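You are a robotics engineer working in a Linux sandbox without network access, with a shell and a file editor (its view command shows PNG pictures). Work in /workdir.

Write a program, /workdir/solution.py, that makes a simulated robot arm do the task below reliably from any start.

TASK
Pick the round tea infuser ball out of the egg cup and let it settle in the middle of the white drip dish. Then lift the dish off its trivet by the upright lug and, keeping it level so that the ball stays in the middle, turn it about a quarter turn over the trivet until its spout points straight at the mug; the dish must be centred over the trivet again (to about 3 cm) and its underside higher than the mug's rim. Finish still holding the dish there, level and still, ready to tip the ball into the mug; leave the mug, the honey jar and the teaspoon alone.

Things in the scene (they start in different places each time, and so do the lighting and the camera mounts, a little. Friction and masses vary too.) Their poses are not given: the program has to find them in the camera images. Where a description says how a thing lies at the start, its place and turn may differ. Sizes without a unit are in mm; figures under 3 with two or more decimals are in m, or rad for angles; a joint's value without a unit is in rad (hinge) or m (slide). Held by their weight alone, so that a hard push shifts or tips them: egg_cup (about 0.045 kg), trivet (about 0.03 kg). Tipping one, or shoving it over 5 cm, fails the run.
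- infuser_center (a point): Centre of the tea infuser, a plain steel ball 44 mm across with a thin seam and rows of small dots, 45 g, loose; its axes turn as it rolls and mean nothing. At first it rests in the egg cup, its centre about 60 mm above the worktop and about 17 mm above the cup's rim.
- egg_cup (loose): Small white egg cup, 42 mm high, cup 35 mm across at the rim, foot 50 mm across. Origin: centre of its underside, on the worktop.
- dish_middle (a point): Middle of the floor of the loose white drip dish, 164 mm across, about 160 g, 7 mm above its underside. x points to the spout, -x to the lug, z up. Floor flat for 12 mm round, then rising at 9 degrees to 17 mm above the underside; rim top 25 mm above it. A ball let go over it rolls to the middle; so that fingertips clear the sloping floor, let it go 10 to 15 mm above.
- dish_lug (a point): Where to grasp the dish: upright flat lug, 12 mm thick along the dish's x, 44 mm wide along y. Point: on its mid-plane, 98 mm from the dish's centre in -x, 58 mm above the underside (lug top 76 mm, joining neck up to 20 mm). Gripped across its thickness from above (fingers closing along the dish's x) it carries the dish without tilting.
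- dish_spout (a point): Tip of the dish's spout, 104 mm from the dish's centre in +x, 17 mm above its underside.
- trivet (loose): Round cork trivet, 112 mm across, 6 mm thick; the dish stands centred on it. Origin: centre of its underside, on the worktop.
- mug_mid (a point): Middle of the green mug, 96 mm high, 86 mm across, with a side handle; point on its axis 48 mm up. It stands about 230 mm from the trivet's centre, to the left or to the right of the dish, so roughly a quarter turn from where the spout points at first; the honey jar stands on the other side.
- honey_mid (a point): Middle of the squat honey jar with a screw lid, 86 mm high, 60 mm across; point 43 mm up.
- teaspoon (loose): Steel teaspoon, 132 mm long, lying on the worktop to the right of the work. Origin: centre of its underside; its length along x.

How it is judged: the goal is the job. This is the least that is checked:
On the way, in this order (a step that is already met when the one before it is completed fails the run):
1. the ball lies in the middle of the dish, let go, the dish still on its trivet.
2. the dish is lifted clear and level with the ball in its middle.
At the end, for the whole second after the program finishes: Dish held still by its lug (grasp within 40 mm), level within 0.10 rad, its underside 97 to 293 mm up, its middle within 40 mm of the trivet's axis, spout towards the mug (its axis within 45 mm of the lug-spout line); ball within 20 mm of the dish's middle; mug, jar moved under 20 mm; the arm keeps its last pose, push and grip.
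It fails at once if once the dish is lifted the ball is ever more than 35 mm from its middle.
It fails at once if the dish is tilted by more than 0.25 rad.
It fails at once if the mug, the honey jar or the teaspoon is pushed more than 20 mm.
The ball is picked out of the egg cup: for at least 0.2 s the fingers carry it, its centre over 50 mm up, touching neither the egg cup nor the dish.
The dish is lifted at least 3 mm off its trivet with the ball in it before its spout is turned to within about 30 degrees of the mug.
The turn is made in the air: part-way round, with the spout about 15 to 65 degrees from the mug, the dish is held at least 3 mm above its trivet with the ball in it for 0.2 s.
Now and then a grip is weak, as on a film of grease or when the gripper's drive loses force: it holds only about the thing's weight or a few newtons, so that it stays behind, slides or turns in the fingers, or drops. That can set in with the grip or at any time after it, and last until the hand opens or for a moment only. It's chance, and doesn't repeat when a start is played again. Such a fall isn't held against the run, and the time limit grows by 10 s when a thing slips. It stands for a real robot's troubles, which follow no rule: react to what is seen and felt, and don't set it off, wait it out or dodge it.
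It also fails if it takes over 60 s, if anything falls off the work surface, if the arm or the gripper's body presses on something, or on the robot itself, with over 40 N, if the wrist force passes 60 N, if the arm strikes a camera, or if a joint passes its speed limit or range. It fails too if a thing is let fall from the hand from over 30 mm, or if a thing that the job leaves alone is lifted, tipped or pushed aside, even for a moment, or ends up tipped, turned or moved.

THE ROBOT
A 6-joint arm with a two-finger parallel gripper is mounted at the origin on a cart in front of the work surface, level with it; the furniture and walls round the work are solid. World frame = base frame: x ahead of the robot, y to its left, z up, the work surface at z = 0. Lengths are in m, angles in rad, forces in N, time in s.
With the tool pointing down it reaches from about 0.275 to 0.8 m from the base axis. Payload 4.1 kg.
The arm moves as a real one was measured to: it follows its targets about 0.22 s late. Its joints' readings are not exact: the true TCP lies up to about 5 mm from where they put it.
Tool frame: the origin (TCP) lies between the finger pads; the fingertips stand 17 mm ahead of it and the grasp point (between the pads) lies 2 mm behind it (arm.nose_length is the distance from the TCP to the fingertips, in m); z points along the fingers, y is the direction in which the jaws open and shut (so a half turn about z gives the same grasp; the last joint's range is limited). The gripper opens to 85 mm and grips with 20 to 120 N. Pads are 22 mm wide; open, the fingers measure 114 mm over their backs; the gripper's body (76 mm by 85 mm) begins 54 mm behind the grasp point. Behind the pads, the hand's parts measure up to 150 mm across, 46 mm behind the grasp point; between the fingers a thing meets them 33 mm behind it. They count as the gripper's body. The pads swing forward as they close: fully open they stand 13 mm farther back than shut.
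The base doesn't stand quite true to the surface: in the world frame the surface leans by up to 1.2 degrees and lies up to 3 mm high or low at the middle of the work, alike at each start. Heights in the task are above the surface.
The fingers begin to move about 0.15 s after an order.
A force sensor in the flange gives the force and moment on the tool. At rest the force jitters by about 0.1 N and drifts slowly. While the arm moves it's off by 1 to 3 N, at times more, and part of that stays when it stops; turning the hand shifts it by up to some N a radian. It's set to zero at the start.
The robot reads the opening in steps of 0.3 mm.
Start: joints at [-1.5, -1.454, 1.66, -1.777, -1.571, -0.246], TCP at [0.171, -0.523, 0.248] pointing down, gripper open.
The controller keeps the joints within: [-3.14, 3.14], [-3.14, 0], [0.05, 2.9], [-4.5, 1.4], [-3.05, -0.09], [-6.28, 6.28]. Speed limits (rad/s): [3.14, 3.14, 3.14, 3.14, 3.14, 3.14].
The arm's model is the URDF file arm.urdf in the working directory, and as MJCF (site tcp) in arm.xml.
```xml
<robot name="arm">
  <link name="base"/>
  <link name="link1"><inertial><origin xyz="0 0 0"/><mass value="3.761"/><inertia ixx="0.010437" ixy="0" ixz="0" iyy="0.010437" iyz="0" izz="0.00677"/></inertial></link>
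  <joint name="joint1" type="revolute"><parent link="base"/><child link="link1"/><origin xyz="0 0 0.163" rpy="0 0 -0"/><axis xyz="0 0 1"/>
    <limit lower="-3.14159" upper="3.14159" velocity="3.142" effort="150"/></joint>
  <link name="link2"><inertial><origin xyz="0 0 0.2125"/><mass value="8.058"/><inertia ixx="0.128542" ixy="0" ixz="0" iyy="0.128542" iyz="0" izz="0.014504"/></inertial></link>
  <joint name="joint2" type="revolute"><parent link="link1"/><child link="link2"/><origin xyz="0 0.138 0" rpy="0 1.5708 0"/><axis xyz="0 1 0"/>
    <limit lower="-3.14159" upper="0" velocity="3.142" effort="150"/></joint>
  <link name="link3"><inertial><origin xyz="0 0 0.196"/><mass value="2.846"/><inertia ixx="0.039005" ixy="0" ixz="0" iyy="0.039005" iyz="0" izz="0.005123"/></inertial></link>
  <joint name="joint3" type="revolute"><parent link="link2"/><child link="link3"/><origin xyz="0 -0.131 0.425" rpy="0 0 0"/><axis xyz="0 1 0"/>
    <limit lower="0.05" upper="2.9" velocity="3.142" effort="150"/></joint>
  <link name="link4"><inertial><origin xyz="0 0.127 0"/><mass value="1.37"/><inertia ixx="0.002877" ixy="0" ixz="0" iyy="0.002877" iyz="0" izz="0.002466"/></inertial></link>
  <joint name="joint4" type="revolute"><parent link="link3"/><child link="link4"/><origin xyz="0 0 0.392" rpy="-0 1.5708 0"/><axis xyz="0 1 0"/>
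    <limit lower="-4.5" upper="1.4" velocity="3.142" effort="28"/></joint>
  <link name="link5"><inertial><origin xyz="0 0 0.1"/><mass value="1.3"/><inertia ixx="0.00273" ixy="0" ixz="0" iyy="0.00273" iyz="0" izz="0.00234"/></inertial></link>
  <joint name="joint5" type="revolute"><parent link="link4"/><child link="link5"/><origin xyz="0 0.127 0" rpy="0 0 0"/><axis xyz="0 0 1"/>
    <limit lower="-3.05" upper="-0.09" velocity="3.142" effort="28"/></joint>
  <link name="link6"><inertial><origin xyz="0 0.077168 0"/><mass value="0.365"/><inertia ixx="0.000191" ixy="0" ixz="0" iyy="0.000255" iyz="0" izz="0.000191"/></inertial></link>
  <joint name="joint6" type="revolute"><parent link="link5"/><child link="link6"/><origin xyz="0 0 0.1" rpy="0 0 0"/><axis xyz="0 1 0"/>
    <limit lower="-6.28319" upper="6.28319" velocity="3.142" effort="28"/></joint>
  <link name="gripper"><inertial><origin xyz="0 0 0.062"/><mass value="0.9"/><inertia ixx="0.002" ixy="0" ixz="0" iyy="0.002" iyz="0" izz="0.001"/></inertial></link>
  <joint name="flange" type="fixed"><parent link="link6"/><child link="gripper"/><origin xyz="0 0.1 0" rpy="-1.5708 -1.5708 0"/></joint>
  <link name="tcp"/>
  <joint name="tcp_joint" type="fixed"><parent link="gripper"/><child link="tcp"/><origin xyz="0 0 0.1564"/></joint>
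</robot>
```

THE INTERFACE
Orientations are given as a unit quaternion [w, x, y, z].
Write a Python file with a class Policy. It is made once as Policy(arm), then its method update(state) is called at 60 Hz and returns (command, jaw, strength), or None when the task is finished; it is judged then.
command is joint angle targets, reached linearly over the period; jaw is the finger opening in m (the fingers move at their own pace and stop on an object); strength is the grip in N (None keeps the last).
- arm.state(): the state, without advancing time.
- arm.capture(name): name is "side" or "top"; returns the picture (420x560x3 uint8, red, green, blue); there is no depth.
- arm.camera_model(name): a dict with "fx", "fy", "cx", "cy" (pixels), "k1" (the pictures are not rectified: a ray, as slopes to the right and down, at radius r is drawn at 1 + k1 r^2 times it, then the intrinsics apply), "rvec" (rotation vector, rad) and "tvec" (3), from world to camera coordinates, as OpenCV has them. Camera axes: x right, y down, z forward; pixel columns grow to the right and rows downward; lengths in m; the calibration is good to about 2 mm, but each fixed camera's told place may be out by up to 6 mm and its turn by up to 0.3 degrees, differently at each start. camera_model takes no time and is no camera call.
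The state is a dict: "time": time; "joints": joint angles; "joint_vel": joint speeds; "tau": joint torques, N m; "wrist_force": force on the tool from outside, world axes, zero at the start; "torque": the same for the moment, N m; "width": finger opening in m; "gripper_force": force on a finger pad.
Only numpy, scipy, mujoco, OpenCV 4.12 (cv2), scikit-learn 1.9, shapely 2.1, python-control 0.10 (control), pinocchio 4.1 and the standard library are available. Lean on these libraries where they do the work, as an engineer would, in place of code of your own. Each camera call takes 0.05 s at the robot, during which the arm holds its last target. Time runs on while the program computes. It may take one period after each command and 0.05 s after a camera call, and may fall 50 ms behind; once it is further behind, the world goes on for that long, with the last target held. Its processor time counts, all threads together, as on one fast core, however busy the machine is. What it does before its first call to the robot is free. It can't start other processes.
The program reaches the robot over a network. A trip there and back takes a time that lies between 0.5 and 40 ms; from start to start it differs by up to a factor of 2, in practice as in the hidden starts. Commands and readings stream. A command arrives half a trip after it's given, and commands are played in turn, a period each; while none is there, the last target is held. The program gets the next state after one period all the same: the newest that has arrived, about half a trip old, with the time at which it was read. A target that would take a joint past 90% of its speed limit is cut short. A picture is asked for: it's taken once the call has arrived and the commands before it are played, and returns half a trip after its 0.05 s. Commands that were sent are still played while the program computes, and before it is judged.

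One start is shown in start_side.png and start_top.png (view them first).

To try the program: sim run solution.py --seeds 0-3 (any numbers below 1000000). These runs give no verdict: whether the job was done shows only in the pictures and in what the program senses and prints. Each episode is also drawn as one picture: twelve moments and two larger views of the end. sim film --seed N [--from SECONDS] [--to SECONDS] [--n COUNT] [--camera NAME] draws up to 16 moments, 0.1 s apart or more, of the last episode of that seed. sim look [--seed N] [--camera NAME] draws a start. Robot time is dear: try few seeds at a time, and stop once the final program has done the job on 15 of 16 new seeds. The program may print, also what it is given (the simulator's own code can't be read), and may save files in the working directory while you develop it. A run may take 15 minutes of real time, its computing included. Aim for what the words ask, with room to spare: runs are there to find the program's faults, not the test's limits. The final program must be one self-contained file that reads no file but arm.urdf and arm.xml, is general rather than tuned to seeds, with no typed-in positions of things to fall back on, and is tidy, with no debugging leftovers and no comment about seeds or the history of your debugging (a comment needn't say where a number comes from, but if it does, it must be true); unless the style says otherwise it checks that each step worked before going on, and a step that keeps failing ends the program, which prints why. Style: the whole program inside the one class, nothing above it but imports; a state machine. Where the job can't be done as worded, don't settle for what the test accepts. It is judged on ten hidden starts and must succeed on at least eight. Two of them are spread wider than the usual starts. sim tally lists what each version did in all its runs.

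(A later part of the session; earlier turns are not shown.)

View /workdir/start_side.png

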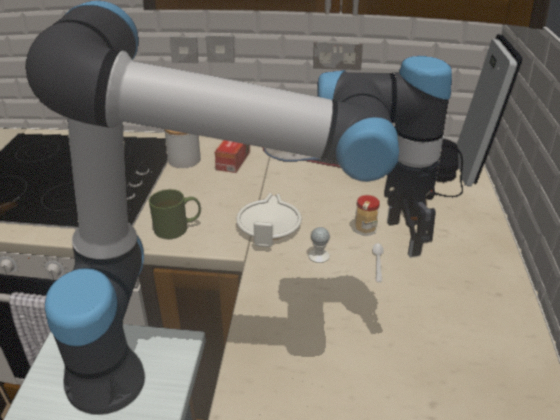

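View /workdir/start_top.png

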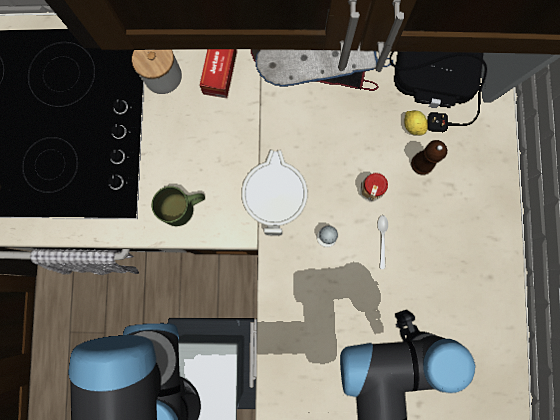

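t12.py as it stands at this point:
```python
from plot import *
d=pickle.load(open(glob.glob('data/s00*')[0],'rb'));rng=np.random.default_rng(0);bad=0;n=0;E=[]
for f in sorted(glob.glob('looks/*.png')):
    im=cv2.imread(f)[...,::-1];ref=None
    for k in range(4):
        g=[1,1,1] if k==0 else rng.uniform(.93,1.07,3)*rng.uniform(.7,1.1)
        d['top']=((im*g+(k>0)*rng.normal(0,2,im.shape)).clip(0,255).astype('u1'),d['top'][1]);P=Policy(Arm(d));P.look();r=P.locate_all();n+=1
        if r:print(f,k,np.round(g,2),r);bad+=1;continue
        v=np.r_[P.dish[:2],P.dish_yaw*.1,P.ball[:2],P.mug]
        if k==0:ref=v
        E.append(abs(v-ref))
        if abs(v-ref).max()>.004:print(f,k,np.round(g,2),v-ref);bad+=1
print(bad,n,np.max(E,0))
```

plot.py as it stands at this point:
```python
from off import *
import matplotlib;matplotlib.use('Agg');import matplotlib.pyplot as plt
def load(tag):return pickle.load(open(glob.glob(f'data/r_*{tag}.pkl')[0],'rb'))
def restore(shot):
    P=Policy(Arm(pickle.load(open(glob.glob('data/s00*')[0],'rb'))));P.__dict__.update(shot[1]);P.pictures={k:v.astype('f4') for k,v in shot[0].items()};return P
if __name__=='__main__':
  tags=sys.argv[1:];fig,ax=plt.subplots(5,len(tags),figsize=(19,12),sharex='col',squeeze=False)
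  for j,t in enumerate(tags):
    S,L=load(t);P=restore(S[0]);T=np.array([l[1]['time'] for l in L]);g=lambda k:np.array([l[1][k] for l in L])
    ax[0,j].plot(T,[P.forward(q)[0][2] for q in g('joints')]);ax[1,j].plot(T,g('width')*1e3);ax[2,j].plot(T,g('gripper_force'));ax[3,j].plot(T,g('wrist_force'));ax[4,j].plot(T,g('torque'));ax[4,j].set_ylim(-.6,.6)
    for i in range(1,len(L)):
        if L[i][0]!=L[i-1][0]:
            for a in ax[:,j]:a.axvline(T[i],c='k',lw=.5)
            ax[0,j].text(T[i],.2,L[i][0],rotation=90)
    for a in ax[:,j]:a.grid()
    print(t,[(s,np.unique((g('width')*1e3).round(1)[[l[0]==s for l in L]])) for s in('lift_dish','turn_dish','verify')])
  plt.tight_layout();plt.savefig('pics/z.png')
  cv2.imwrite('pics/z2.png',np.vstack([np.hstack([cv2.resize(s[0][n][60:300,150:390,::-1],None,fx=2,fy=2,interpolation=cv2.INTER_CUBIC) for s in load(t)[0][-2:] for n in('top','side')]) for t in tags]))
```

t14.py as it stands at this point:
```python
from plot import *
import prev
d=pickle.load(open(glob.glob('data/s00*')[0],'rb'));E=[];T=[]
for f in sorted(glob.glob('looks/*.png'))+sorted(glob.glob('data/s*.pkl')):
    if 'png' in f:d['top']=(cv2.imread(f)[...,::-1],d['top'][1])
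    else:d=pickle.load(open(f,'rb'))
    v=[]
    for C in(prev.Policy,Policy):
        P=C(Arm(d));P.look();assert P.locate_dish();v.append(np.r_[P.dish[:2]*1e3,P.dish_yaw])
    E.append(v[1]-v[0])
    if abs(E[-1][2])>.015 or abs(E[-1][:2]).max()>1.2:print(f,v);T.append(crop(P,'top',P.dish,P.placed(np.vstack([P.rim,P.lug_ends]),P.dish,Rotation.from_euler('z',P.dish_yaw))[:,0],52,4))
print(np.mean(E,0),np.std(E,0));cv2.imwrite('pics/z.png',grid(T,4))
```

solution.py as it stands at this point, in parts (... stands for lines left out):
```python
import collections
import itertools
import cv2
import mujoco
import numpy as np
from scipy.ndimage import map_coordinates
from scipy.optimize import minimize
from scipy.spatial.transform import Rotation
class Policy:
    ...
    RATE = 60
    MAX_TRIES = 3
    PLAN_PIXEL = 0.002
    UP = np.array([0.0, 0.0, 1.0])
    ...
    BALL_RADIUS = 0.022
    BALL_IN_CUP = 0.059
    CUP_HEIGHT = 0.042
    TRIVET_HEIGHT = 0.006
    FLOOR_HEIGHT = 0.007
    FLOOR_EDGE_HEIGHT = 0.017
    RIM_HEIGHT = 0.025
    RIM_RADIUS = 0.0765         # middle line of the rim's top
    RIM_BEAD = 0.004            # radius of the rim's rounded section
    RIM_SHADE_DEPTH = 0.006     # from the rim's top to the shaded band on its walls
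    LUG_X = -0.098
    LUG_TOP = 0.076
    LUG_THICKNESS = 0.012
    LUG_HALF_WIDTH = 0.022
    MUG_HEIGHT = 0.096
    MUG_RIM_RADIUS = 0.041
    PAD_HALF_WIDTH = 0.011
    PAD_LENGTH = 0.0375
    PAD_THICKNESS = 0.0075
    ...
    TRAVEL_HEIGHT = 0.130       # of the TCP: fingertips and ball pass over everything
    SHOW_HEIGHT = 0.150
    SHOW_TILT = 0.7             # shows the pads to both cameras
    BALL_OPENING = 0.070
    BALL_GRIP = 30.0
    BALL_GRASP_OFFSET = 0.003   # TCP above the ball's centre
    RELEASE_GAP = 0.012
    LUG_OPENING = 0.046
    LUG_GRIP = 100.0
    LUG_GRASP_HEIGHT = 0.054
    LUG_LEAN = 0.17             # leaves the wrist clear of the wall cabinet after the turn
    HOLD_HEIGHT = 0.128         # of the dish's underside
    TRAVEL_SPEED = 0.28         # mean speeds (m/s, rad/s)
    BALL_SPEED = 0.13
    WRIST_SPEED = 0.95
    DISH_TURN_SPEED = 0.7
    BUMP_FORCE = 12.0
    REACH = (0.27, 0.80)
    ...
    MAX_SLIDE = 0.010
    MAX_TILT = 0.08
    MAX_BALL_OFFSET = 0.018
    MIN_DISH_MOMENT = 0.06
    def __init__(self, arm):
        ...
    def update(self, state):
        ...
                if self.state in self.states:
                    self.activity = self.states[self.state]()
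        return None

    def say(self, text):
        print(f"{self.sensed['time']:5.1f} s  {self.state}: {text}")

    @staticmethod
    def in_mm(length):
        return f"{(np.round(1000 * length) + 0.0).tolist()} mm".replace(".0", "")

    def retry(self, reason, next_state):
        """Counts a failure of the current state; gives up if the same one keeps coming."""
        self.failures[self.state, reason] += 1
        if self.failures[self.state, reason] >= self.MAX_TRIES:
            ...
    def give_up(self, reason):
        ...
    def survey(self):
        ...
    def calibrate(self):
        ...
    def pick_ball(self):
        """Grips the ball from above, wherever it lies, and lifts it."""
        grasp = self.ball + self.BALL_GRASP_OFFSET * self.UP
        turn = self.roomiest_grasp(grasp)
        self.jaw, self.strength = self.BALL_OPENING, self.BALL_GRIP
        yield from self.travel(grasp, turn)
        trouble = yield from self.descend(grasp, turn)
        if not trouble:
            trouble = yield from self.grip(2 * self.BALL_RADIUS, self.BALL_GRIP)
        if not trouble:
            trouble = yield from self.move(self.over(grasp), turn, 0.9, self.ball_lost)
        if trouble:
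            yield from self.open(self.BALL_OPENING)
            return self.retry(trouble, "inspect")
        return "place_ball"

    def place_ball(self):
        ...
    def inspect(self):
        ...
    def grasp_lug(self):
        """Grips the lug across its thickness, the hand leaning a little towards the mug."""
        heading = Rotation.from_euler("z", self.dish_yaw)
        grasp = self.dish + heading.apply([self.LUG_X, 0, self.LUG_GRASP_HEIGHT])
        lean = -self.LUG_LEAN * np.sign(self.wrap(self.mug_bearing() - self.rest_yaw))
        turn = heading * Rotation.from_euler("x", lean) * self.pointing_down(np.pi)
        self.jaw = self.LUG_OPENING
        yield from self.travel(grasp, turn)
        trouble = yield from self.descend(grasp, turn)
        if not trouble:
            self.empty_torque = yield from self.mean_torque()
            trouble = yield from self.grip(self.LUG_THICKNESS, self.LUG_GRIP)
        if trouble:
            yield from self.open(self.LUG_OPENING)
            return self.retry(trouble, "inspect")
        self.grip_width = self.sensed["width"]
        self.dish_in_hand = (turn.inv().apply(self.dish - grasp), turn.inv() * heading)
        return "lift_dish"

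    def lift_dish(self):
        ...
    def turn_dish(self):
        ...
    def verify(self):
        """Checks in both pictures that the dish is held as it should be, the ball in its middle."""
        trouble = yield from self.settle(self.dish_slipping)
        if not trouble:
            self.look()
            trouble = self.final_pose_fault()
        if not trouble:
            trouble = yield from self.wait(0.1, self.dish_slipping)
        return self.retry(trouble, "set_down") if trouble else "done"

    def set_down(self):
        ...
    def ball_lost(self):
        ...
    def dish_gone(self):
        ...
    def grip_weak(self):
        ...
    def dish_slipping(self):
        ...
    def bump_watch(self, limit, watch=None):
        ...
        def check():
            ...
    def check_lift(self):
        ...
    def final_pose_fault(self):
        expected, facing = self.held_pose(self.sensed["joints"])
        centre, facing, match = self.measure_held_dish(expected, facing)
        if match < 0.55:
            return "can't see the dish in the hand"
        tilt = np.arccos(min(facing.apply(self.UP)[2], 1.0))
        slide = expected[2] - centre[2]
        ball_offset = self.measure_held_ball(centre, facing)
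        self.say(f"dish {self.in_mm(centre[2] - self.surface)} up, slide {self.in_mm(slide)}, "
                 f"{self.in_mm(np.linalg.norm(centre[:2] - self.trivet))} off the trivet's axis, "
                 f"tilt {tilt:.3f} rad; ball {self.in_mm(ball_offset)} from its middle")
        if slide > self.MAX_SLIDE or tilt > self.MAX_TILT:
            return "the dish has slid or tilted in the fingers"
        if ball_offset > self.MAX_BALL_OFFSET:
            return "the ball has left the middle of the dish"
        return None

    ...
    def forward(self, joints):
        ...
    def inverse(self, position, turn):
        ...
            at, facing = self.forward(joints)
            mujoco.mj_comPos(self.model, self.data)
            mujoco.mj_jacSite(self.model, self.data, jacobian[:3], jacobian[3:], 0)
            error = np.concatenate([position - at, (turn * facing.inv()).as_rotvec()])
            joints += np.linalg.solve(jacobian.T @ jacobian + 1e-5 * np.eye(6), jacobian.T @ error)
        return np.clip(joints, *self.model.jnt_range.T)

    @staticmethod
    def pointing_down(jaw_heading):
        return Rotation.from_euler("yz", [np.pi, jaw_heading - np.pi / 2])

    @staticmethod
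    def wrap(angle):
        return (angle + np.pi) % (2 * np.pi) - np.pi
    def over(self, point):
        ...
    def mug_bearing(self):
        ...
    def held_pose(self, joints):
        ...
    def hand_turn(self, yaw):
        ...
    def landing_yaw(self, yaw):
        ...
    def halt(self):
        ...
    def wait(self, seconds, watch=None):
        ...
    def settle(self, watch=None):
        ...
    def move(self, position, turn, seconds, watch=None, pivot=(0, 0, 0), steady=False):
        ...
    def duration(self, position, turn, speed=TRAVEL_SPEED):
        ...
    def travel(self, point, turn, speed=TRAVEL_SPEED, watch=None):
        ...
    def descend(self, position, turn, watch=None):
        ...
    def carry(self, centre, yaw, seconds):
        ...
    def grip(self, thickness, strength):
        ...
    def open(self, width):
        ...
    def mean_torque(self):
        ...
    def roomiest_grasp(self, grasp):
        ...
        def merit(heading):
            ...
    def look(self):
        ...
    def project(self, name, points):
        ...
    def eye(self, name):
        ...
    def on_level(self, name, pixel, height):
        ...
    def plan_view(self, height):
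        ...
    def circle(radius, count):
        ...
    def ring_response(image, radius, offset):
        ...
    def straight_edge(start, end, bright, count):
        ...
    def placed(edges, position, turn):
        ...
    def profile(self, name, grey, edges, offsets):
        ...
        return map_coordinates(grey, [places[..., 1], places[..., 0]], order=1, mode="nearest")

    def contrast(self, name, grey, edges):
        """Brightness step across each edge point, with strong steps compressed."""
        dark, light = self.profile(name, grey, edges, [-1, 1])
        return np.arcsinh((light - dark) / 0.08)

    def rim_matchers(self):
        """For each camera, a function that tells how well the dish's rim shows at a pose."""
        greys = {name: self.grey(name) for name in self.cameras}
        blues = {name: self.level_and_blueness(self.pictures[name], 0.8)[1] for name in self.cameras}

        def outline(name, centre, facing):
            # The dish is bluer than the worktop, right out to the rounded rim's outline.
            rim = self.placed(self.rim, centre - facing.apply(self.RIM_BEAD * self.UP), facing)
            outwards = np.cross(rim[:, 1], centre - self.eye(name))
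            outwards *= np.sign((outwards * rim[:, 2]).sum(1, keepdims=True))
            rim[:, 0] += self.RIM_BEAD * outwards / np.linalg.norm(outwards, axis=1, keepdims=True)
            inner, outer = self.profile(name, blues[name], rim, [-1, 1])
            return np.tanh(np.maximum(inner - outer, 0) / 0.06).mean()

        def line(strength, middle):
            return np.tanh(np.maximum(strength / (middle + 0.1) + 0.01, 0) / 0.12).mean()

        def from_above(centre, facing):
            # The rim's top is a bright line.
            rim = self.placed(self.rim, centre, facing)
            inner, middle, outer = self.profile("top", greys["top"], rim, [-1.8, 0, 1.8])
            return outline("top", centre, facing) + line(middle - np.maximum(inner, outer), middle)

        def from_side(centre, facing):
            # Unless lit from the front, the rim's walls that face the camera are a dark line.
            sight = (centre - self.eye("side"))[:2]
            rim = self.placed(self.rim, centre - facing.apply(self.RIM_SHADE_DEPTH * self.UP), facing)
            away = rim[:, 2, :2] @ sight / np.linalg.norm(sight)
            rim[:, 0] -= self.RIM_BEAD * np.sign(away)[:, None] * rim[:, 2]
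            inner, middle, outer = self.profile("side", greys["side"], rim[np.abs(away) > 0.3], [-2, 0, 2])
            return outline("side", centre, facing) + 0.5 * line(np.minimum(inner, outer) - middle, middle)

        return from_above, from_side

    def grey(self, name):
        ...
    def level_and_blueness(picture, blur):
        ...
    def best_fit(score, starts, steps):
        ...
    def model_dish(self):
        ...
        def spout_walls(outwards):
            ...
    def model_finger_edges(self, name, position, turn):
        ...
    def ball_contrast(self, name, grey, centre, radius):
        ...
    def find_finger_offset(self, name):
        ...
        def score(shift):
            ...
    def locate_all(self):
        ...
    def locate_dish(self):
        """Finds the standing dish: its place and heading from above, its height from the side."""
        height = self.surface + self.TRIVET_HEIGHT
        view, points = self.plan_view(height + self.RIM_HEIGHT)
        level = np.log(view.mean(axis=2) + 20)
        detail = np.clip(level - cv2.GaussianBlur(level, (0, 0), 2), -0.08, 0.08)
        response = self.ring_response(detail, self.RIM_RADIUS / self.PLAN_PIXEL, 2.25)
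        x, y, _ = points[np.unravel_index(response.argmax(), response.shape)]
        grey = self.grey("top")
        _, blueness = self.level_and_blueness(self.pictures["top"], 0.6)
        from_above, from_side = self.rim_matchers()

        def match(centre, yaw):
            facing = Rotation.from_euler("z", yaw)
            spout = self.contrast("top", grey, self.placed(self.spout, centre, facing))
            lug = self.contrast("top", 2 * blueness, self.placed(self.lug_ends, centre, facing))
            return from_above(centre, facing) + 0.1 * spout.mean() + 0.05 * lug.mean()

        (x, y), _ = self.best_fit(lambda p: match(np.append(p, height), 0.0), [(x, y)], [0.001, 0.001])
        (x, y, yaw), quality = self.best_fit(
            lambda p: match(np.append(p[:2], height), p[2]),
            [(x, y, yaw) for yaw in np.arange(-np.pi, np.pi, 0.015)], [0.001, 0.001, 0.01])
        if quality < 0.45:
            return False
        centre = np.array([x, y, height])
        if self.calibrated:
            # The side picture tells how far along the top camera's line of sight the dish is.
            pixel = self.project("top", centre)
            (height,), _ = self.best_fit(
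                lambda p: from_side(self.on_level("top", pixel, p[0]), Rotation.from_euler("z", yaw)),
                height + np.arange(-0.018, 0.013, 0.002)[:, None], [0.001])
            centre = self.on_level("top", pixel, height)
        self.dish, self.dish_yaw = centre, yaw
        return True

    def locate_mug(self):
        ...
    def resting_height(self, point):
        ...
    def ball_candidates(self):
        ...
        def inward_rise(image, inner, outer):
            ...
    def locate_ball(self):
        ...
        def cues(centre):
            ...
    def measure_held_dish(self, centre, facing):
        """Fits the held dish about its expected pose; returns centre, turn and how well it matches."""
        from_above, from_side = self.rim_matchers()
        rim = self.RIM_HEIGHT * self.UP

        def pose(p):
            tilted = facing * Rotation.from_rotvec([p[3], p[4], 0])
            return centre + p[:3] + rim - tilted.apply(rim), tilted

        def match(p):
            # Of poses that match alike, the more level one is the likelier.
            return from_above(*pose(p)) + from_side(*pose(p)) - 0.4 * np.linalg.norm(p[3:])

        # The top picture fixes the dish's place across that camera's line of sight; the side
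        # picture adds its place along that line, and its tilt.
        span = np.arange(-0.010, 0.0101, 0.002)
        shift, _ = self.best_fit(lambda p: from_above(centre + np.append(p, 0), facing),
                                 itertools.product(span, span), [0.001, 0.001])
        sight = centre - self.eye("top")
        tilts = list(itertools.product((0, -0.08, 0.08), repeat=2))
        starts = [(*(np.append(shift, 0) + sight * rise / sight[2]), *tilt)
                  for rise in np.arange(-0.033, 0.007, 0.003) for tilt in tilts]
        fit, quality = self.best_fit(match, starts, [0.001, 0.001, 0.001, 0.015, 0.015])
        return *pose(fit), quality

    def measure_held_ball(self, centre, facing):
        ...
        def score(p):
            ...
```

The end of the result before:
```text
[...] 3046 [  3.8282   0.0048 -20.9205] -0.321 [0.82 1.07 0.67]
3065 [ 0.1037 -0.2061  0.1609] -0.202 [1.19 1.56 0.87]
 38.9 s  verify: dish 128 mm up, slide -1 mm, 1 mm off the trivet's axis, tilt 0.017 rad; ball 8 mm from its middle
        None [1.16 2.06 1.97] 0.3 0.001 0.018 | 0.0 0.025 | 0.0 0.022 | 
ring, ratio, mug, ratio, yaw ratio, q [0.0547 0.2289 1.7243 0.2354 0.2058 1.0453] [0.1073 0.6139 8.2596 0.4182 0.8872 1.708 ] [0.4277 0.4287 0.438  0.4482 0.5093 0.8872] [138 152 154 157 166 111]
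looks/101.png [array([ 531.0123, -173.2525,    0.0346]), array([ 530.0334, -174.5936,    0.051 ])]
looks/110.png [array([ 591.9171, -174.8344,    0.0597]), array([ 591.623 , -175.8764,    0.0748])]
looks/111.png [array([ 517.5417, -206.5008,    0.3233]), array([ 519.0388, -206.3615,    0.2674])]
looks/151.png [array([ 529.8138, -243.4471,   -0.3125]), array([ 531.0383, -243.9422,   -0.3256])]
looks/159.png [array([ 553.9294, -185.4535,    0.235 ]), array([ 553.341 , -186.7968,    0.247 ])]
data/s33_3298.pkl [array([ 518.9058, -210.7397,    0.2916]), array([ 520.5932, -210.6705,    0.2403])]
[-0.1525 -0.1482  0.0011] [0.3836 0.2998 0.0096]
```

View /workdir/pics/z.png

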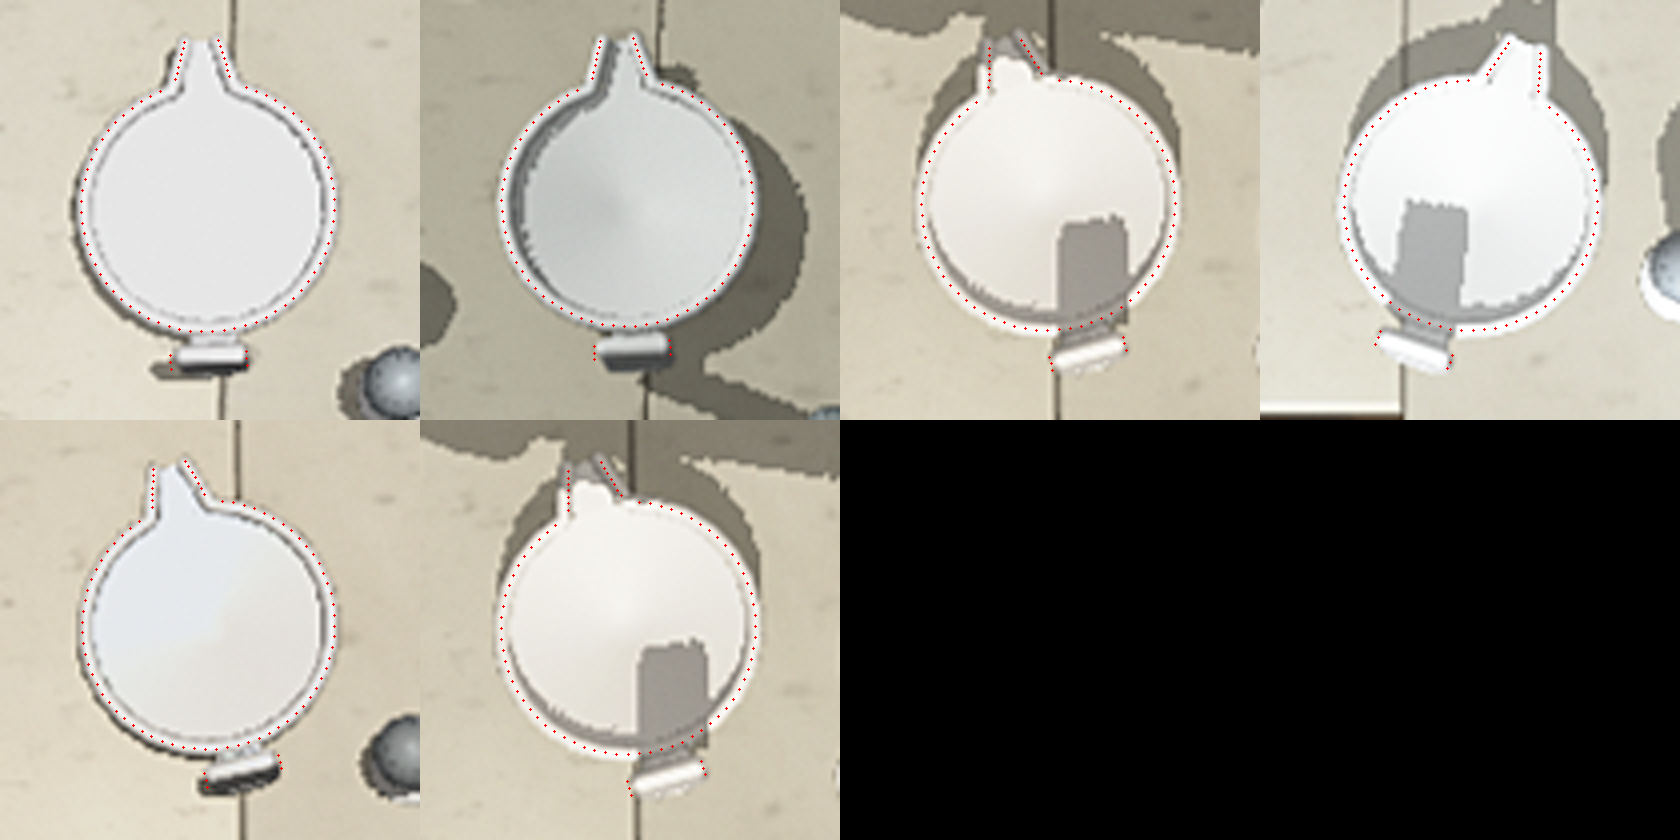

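```bash
cd /workdir; python - <<'E'
s=open('solution.py').read()
def rep(a,b):
    global s
    assert s.count(a)==1,(a,s.count(a));s=s.replace(a,b)
rep("if match < 0.55:","if match < 0.9:")
rep('''        return self.retry(trouble, "set_down") if trouble else "done"
''','''        if trouble:
            return self.retry(trouble, "set_down")
        self.say("done, holding the dish with its spout towards the mug")
        return "done"
''')
open('solution.py','w').write(s)
E
python t12.py; sim run solution.py --seeds 111
```

```text
looks/111.png 3 [1.15 1.1  1.03] [-0.0013  0.0002  0.005   0.0003 -0.0001  0.      0.    ]
1 280 [0.0013 0.0003 0.005  0.0004 0.0005 0.002  0.002 ]
seed 111: ran (44.91 s, 2.4 s of it while the program computed)
  peaks (forces smoothed over 0.04 s; joint_speed as a share of its limit): {'wrist_N': 3.32, 'joint_speed': 0.56}
  printed:
      2.8 s  calibrate: dish at [519, -206, 0] mm, heading 0.28 rad; ball at [429, -354, 53] mm; mug at [526, -416] mm
     14.3 s  inspect: dish at [519, -206, 0] mm, heading 0.28 rad; ball 1 mm from its middle
     24.9 s  verify: dish 131 mm up, slide -3 mm, 3 mm off the trivet's axis, tilt 0.087 rad; ball 9 mm from its middle
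     24.9 s  verify: the dish has slid or tilted in the fingers; going to set_down
     33.8 s  inspect: dish at [521, -206, 0] mm, heading -1.54 rad; ball 7 mm from its middle
     43.1 s  verify: dish 130 mm up, slide -2 mm, 2 mm off the trivet's axis, tilt 0.038 rad; ball 11 mm from its middle
     43.6 s  verify: done, holding the dish with its spout towards the mug
seed 111 drawn, picture: /workdir/pics/film_37_111.png
1 run
```

```bash
cd /workdir; cat solution.py wrap.txt > dev.py; sim run dev.py --seeds 111; cat > t15.py <<'E'
from plot import *
import os
f=max(glob.glob('data/r_*'),key=os.path.getmtime);print(f);S=pickle.load(open(f,'rb'))[0];T=[]
for sh in S:
    if sh[1]['state']!='verify':continue
    P=restore(sh);c,R=P.held_pose(P.sensed['joints']);bf=P.best_fit
    def f2(*a):r=bf(*a);print(r);return r
    P.best_fit=f2;c2,R2,q=P.measure_held_dish(c,R)
    for n,a,B in(('side',c,R),('side',c2,R2),('top',c2,R2)):T.append(crop(P,n,c+[0,0,.02],P.placed(P.rim,a,B)[:,0],52,6))
    P.pictures['side']=np.dstack([128+1000*P.level_and_blueness(P.pictures['side'],.8)[1]]*3).clip(0,255)
    for n,a,B in(('side',c,R),('side',c2,R2),('top',c,R)):T.append(crop(P,n,c+[0,0,.02],P.placed(P.rim,a,B)[:,0],52,6))
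cv2.imwrite('pics/z.png',grid(T[:6],3))
E
python t15.py
```

View /workdir/pics/z.png

```text
seed 111: ran (45.0 s, 2.46 s of it while the program computed)
  peaks (forces smoothed over 0.04 s; joint_speed as a share of its limit): {'wrist_N': 3.36, 'joint_speed': 0.56}
  printed:
      2.8 s  calibrate: dish at [519, -206, 0] mm, heading 0.28 rad; ball at [429, -354, 53] mm; mug at [526, -416] mm
     14.4 s  inspect: dish at [519, -206, 0] mm, heading 0.29 rad; ball 1 mm from its middle
     24.9 s  verify: dish 131 mm up, slide -4 mm, 4 mm off the trivet's axis, tilt 0.090 rad; ball 9 mm from its middle
     24.9 s  verify: the dish has slid or tilted in the fingers; going to set_down
     33.8 s  inspect: dish at [522, -207, -1] mm, heading -1.54 rad; ball 3 mm from its middle
     43.2 s  verify: dish 130 mm up, slide -2 mm, 1 mm off the trivet's axis, tilt 0.036 rad; ball 11 mm from its middle
     43.7 s  verify: done, holding the dish with its spout towards the mug
     43.7 s  done: end, log 003414
seed 111 drawn, picture: /workdir/pics/film_38_111.png
1 run
data/r_003414.pkl
(array([0.0018, 0.0001]), np.float64(1.073682188987732))
(array([0.0015, 0.0003, 0.0035, 0.0896, 0.0145]), np.float64(1.754048473052693))
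(array([0.0007, 0.0004]), np.float64(1.1249356269836426))
(array([0.0003, 0.0006, 0.0019, 0.0369, 0.0029]), np.float64(1.7927772460722087))
```

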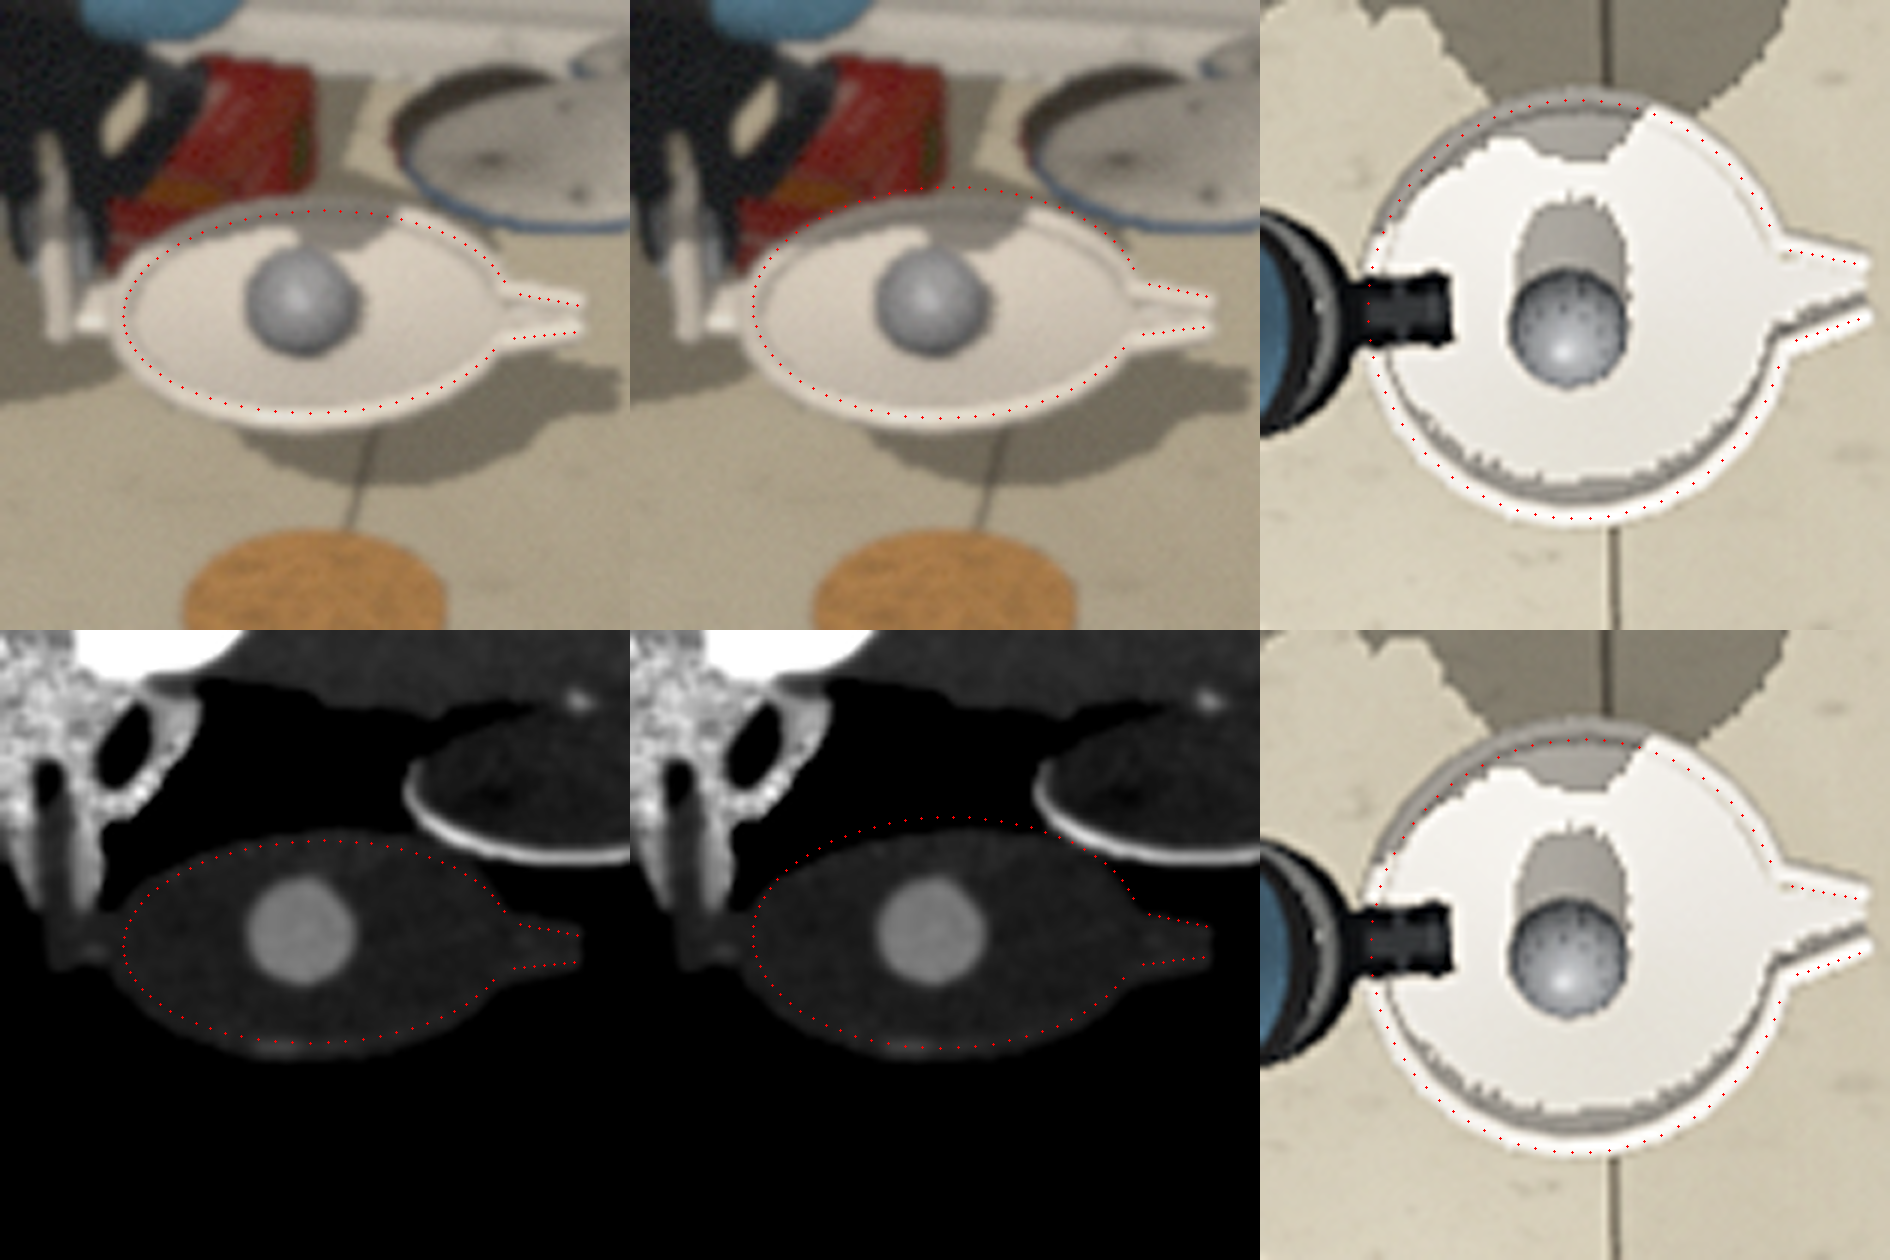

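```bash
cd /workdir; cat > t16.py <<'E'
from plot import *
import plot,solution
src=open('solution.py').read()
shots=[sh for f in sorted(glob.glob('data/r_*')) for sh in pickle.load(open(f,'rb'))[0] if sh[1]['state']=='verify']
for bead,clip,lw,pr in [(4,0,.5,.4),(5,0,.5,.4),(5.5,0,.5,.4),(4,1,.5,.4),(5,1,.5,.4),(5.5,1,.5,.4),(5,1,.3,.4),(5,1,.3,.8),(5,1,.5,.8)]:
    s=src.replace("rim[:, 0] += self.RIM_BEAD *",f"rim[:, 0] += {bead/1e3} *").replace("+ 0.5 * line(",f"+ {lw} * line(").replace("- 0.4 * np.linalg",f"- {pr} * np.linalg")
    if clip:s=s.replace("blues = {name: self.level_and_blueness(self.pictures[name], 0.8)[1] for name in self.cameras}","""blues = {}
        for name in self.cameras:
            b=self.level_and_blueness(self.pictures[name], 0.4)[1];m=np.median(b[::4,::4]);blues[name]=cv2.GaussianBlur(b.clip(m-.05,m+.2),(0,0),.7)""")
    ns={};exec(s,ns);plot.Policy=ns['Policy'];R_=[];X=[]
    for sh in shots:
        P=restore(sh);P.rim,P.spout,P.lug_ends=P.model_dish();c,R=P.held_pose(P.sensed['joints']);c2,R2,q=P.measure_held_dish(c,R);w=R2.apply([0,0,1]);R_.append([-w[0],w[1],(c2-c)[2]*1e3,q])
        for r in((.11,0,0),(-.11,0,0)):
            R1=R*Rotation.from_rotvec(r);_,R2,_=P.measure_held_dish(c,R1);X.append(np.arccos((R2.inv()*R1).apply([0,0,1])[2]))
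    R_=np.array(R_);print(bead,clip,lw,pr,'mean',R_.mean(0),'sd',R_.std(0)[:2],'max',np.hypot(*R_[:,:2].T).max().round(3),'0.11 read as',np.percentile(X,[0,10,50]))
E
python t16.py
```

```text
4 0 0.5 0.4 mean [0.0202 0.0047 0.8907 1.9559] sd [0.023  0.0082] max 0.09 0.11 read as [0.006  0.0671 0.1089]
5 0 0.5 0.4 mean [0.0109 0.0047 0.9402 1.9996] sd [0.0186 0.0079] max 0.057 0.11 read as [0.0264 0.0762 0.1064]
5.5 0 0.5 0.4 mean [0.0067 0.0059 0.9794 1.9933] sd [0.0177 0.008 ] max 0.044 0.11 read as [0.0539 0.081  0.1066]
4 1 0.5 0.4 mean [0.0115 0.0067 0.8379 1.8217] sd [0.0177 0.0072] max 0.047 0.11 read as [0.054  0.0783 0.1072]
5 1 0.5 0.4 mean [0.0026 0.0077 0.8623 1.8334] sd [0.0155 0.0073] max 0.028 0.11 read as [0.0787 0.0856 0.1086]
5.5 1 0.5 0.4 mean [-0.0014  0.0081  0.9001  1.8082] sd [0.0151 0.0072] max 0.031 0.11 read as [0.0787 0.0863 0.1065]
5 1 0.3 0.4 mean [0.0014 0.0077 0.8735 1.7187] sd [0.0154 0.007 ] max 0.029 0.11 read as [0.0733 0.0828 0.1077]
5 1 0.3 0.8 mean [0.0006 0.0066 0.8894 1.7124] sd [0.0138 0.0065] max 0.028 0.11 read as [0.0724 0.0819 0.1057]
5 1 0.5 0.8 mean [0.002  0.0066 0.8913 1.8267] sd [0.0144 0.0068] max 0.027 0.11 read as [0.0742 0.0825 0.106 ]
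```

```bash
cd /workdir; python - <<'E'
s=open('solution.py').read()
def rep(a,b):
    global s
    assert s.count(a)==1,(a,s.count(a));s=s.replace(a,b)
rep("rim[:, 0] += self.RIM_BEAD *","rim[:, 0] += self.RIM_OUTLINE *")
rep("    RIM_SHADE_DEPTH =","    RIM_OUTLINE = 0.005         # from that section's centre to the outline in a picture\n    RIM_SHADE_DEPTH =")
rep("blues = {name: self.level_and_blueness(self.pictures[name], 0.8)[1] for name in self.cameras}","blues = {name: self.mild_blueness(name) for name in self.cameras}")
rep('''    @staticmethod
    def best_fit''','''    def mild_blueness(self, name):
        """Blueness with strong colours cut off, so that they don't pull an outline their way."""
        _, blueness = self.level_and_blueness(self.pictures[name], 0.4)
        usual = np.median(blueness[::4, ::4])
        return cv2.GaussianBlur(blueness.clip(usual - 0.05, usual + 0.2), (0, 0), 0.7)

    @staticmethod
    def best_fit''')
open('solution.py','w').write(s)
E
python t.py | grep -v verify | cut -c1-110; python t14.py; python t12.py
```

```text
1427 [ 0.2882 -0.3382  0.1816] -0.288 [1.05 1.42 0.42]
        None [1.16 1.86 2.45] 0.25 -0.0 0.009 | -0.0 0.012 | -0.0 0.011 | 
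1428 [ 0.668  -0.168  -1.1865] 0.216 [1.18 1.59 0.61]
        None [0.91 1.64 3.59] 0.26 0.001 0.027 | 0.001 0.03 | 0.001 0.028 | 
1430 [ 0.5845 -0.2908 -0.2384] -0.134 [1.08 1.52 0.62]
        None [1.13 1.92 3.1 ] 0.27 0.001 0.023 | 0.001 0.028 | 0.001 0.025 | 
1705 [0.1866 0.1317 1.2858] -0.141 [1.14 1.62 0.62]
        None [1.21 2.07 3.54] 0.26 0.004 0.015 | 0.004 0.024 | 0.004 0.023 | 
1706 [ 0.033  -0.125   0.3091] -0.291 [1.1  1.54 0.66]
        None [1.05 2.03 3.99] 0.25 0.004 0.019 | 0.004 0.021 | 0.003 0.019 | 
1707 [ 0.302  -0.0846 -0.2335] -0.114 [0.97 1.47 0.32]
        None [1.03 1.49 3.87] 0.25 0.003 0.023 | 0.003 0.027 | 0.003 0.026 | 
1708 [ 0.3182 -0.869  -0.4126] -0.05 [1.3  1.67 0.5 ]
        None [0.93 1.75 2.72] 0.27 -0.001 0.024 | -0.0 0.028 | -0.001 0.026 | 
1739 [-0.1008  0.2729  0.471 ] -0.486 [0.63 0.9  0.79]
        None [0.83 1.87 3.24] 0.25 0.002 0.01 | 0.002 0.015 | 0.002 0.014 | 
1747 [-0.5344 -0.564   0.8356] 0.101 [1.04 1.44 0.53]
        None [1.08 1.88 3.01] 0.25 0.004 0.004 | 0.004 0.006 | 0.004 0.007 | 
1755 [ 0.3022 -0.1475 -0.485 ] -0.172 [1.12 1.61 0.67]
        None [0.87 1.63 4.19] 0.25 -0.0 0.022 | -0.0 0.023 | -0.0 0.022 | 
1763 [ 0.1006 -0.4103  0.3389] -0.17 [1.27 1.67 0.66]
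        None [0.94 1.79 3.16] 0.26 0.003 0.022 | 0.003 0.023 | 0.003 0.022 | 
1911 [ 0.2396 -0.245  -0.0655] -0.115 [0.97 1.47 0.24]
1930 [ 0.3468 -0.7458 -0.5491] -0.05 [1.3  1.66 0.54]
        None [0.95 1.7  2.86] 0.27 0.001 0.028 | 0.001 0.03 | 0.001 0.029 | 
1949 [ 0.5364 -0.2255 -1.5377] 0.118 [1.26 1.43 0.58]
        the dish has slid or tilted in the fingers [1.38 2.16 4.14] 0.25 -0.017 0.02 | -0.017 0.023 | -0.017 0
        None [1.39 2.19 3.91] 0.26 0.001 0.017 | 0.001 0.018 | 0.001 0.019 | 
3008 [ 0.1868 -0.2163  0.8437] 0.048 [1.18 1.52 0.53]
        None [1.23 1.82 3.71] 0.29 0.004 0.02 | 0.004 0.025 | 0.004 0.023 | 
3027 [-0.5369 -0.1095 -2.3906] 0.092 [0.91 1.4  0.56]
        None [1.05 1.81 3.82] 0.24 0.002 0.013 | 0.002 0.015 | 0.002 0.016 | 
3046 [  3.9979  -0.0633 -21.6705] -0.323 [0.87 1.16 0.61]
3065 [ 0.2544 -0.145  -0.6828] -0.202 [1.21 1.61 0.78]
        None [1.25 2.06 1.97] 0.24 0.001 0.004 | 0.001 0.009 | 0.001 0.01 | 
3414 [ 1.5186 -0.1271 -1.5938] 0.24 [1.03 1.2  0.42]
        None [1.1  1.57 3.99] 0.25 0.003 0.02 | 0.002 0.031 | 0.002 0.027 | 
        None [1.14 1.61 3.99] 0.25 0.002 0.006 | 0.002 0.007 | 0.002 0.01 | 
ring, ratio, mug, ratio, yaw ratio, q [0.0547 0.2289 1.7247 0.2354 0.1951 1.0528] [0.1073 0.6139 8.2596 0.4181
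looks/101.png [array([ 531.0123, -173.2525,    0.0346]), array([ 530.0116, -174.6084,    0.0507])]
looks/110.png [array([ 591.9171, -174.8344,    0.0597]), array([ 591.5234, -176.0723,    0.0761])]
looks/111.png [array([ 517.5417, -206.5008,    0.3233]), array([ 519.1276, -206.3065,    0.2679])]
looks/151.png [array([ 529.8138, -243.4471,   -0.3125]), array([ 531.0521, -243.9835,   -0.3261])]
looks/159.png [array([ 553.9294, -185.4535,    0.235 ]), array([ 553.3421, -186.8028,    0.2468])]
data/s33_3298.pkl [array([ 518.9058, -210.7397,    0.2916]), array([ 520.8114, -210.6513,    0.2422])]
[-0.1596 -0.1596  0.0013] [0.4047 0.3095 0.0095]
0 280 [0.0006 0.0005 0.0005 0.0004 0.0005 0.002  0.002 ]
```

```bash
cd /workdir; python - <<'E'
s=open('solution.py').read()
def rep(a,b,n=1):
    global s
    assert s.count(a)==n,(a,s.count(a));s=s.replace(a,b)
rep("def rim_matchers(self):","def rim_matchers(self, near):")
rep("shows at a pose.","shows at a pose near a place.")
rep("self.mild_blueness(name)","self.mild_blueness(name, near)")
rep("def mild_blueness(self, name):","def mild_blueness(self, name, dish):")
rep("Blueness with strong colours cut off, so that they don't pull an outline their way.","Blueness kept close to that of the dish, so that strong colours don't pull its outline.")
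rep('''        usual = np.median(blueness[::4, ::4])
        return cv2.GaussianBlur(blueness.clip(usual - 0.05, usual + 0.2), (0, 0), 0.7)''','''        floor = self.project(name, dish + self.circle(0.045, 24) + self.RIM_HEIGHT * self.UP)
        white = np.median(map_coordinates(blueness, floor.T[::-1], order=1, mode="nearest"))
        return cv2.GaussianBlur(blueness.clip(white - 0.15, white + 0.1), (0, 0), 0.7)''')
rep('''from_side = self.rim_matchers()

        def match(centre, yaw)''','''from_side = self.rim_matchers(np.array([x, y, height]))

        def match(centre, yaw)''')
rep("self.rim_matchers()","self.rim_matchers(centre)")
open('solution.py','w').write(s)
E
python t.py | grep -v verify | cut -c1-120; python t14.py; python t12.py; awk 'length>112' solution.py; python -m pyflakes solution.py
```

```text
1427 [ 0.2939 -0.3366  0.1504] -0.288 [1.05 1.42 0.66]
        None [1.16 2.05 2.45] 0.26 -0.0 0.015 | -0.0 0.018 | -0.0 0.016 | 
1428 [ 0.5442 -0.1681 -0.499 ] 0.216 [1.18 1.59 0.85]
        None [0.91 1.77 3.61] 0.25 0.0 0.009 | 0.001 0.024 | 0.0 0.009 | 
1430 [ 0.5538 -0.3001 -0.0821] -0.134 [1.08 1.52 0.81]
        None [1.13 2.1  3.07] 0.26 0.001 0.032 | 0.001 0.035 | 0.001 0.032 | 
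1705 [0.178  0.1285 1.3483] -0.141 [1.14 1.62 0.75]
        None [1.21 2.21 3.53] 0.27 0.004 0.027 | 0.004 0.034 | 0.003 0.034 | 
1706 [ 0.033  -0.125   0.3091] -0.291 [1.1  1.54 0.82]
        None [1.05 2.14 3.99] 0.27 0.004 0.022 | 0.003 0.025 | 0.003 0.023 | 
1707 [ 0.1443 -0.1471  0.5165] -0.114 [0.97 1.47 0.59]
        None [1.03 1.81 3.88] 0.25 0.003 0.03 | 0.003 0.032 | 0.003 0.029 | 
1708 [ 0.2962 -0.8731 -0.2564] -0.05 [1.3  1.67 0.7 ]
        None [0.93 1.89 2.72] 0.26 -0.001 0.02 | -0.001 0.022 | -0.001 0.02 | 
1739 [-0.1714  0.2362  0.6272] -0.486 [0.67 0.94 0.88]
        None [0.9  1.98 3.24] 0.26 0.002 0.013 | 0.002 0.018 | 0.002 0.016 | 
1747 [-0.5935 -0.5828  1.1481] 0.101 [1.04 1.44 0.74]
        None [1.08 2.09 3.01] 0.24 0.004 0.008 | 0.004 0.01 | 0.004 0.01 | 
1755 [ 0.2576 -0.1629 -0.235 ] -0.172 [1.12 1.61 0.83]
        None [0.87 1.74 4.19] 0.26 -0.0 0.018 | -0.0 0.019 | -0.0 0.018 | 
1763 [ 0.0902 -0.41    0.4014] -0.17 [1.26 1.67 0.84]
        None [0.94 1.89 3.26] 0.27 0.002 0.02 | 0.002 0.021 | 0.002 0.02 | 
1911 [ 0.1081 -0.2971  0.5595] -0.115 [0.97 1.47 0.49]
1930 [ 0.3029 -0.754  -0.2366] -0.05 [1.3  1.66 0.75]
        None [0.95 1.84 2.89] 0.29 0.001 0.022 | 0.001 0.025 | 0.001 0.022 | 
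1949 [ 0.4792 -0.2469 -1.1627] 0.118 [1.26 1.43 0.79]
        the dish has slid or tilted in the fingers [1.37 2.4  4.14] 0.25 -0.016 0.028 | -0.017 0.033 | -0.017 0.03 | 
        None [1.39 2.42 3.91] 0.25 0.001 0.012 | 0.001 0.012 | 0.001 0.014 | 
3008 [ 0.162  -0.222   0.9687] 0.048 [1.18 1.52 0.7 ]
        None [1.23 1.95 3.72] 0.26 0.004 0.022 | 0.004 0.026 | 0.003 0.026 | 
3027 [-0.58   -0.1257 -2.1406] 0.092 [0.91 1.4  0.73]
        None [1.05 1.98 3.82] 0.25 0.002 0.015 | 0.002 0.016 | 0.002 0.018 | 
3046 [  3.9517  -0.0736 -21.358 ] -0.323 [0.87 1.16 0.73]
3065 [ 0.1074 -0.1503  0.0984] -0.202 [1.21 1.61 0.91]
        None [1.25 2.14 1.98] 0.25 0.001 0.012 | 0.0 0.015 | 0.0 0.015 | 
3414 [ 1.45   -0.1564 -1.125 ] 0.24 [1.03 1.2  0.61]
        None [1.1  1.75 3.99] 0.25 0.003 0.048 | 0.002 0.058 | 0.002 0.048 | 
        None [1.14 1.79 4.  ] 0.25 0.002 0.004 | 0.002 0.026 | 0.002 0.007 | 
ring, ratio, mug, ratio, yaw ratio, q [0.0547 0.2289 1.7247 0.2354 0.1951 1.0528] [0.1073 0.6139 8.2596 0.4181 0.7547 1.
looks/101.png [array([ 531.0123, -173.2525,    0.0346]), array([ 530.0116, -174.6084,    0.0507])]
looks/110.png [array([ 591.9171, -174.8344,    0.0597]), array([ 591.5234, -176.0723,    0.0761])]
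looks/111.png [array([ 517.5417, -206.5008,    0.3233]), array([ 519.1276, -206.3065,    0.2679])]
looks/151.png [array([ 529.8138, -243.4471,   -0.3125]), array([ 531.0521, -243.9835,   -0.3261])]
looks/159.png [array([ 553.9294, -185.4535,    0.235 ]), array([ 553.3458, -186.8012,    0.2469])]
data/s33_3298.pkl [array([ 518.9058, -210.7397,    0.2916]), array([ 520.8114, -210.6513,    0.2422])]
[-0.1595 -0.1603  0.0013] [0.4048 0.3093 0.0095]
0 280 [0.0006 0.0005 0.0005 0.0004 0.0005 0.002  0.002 ]
```

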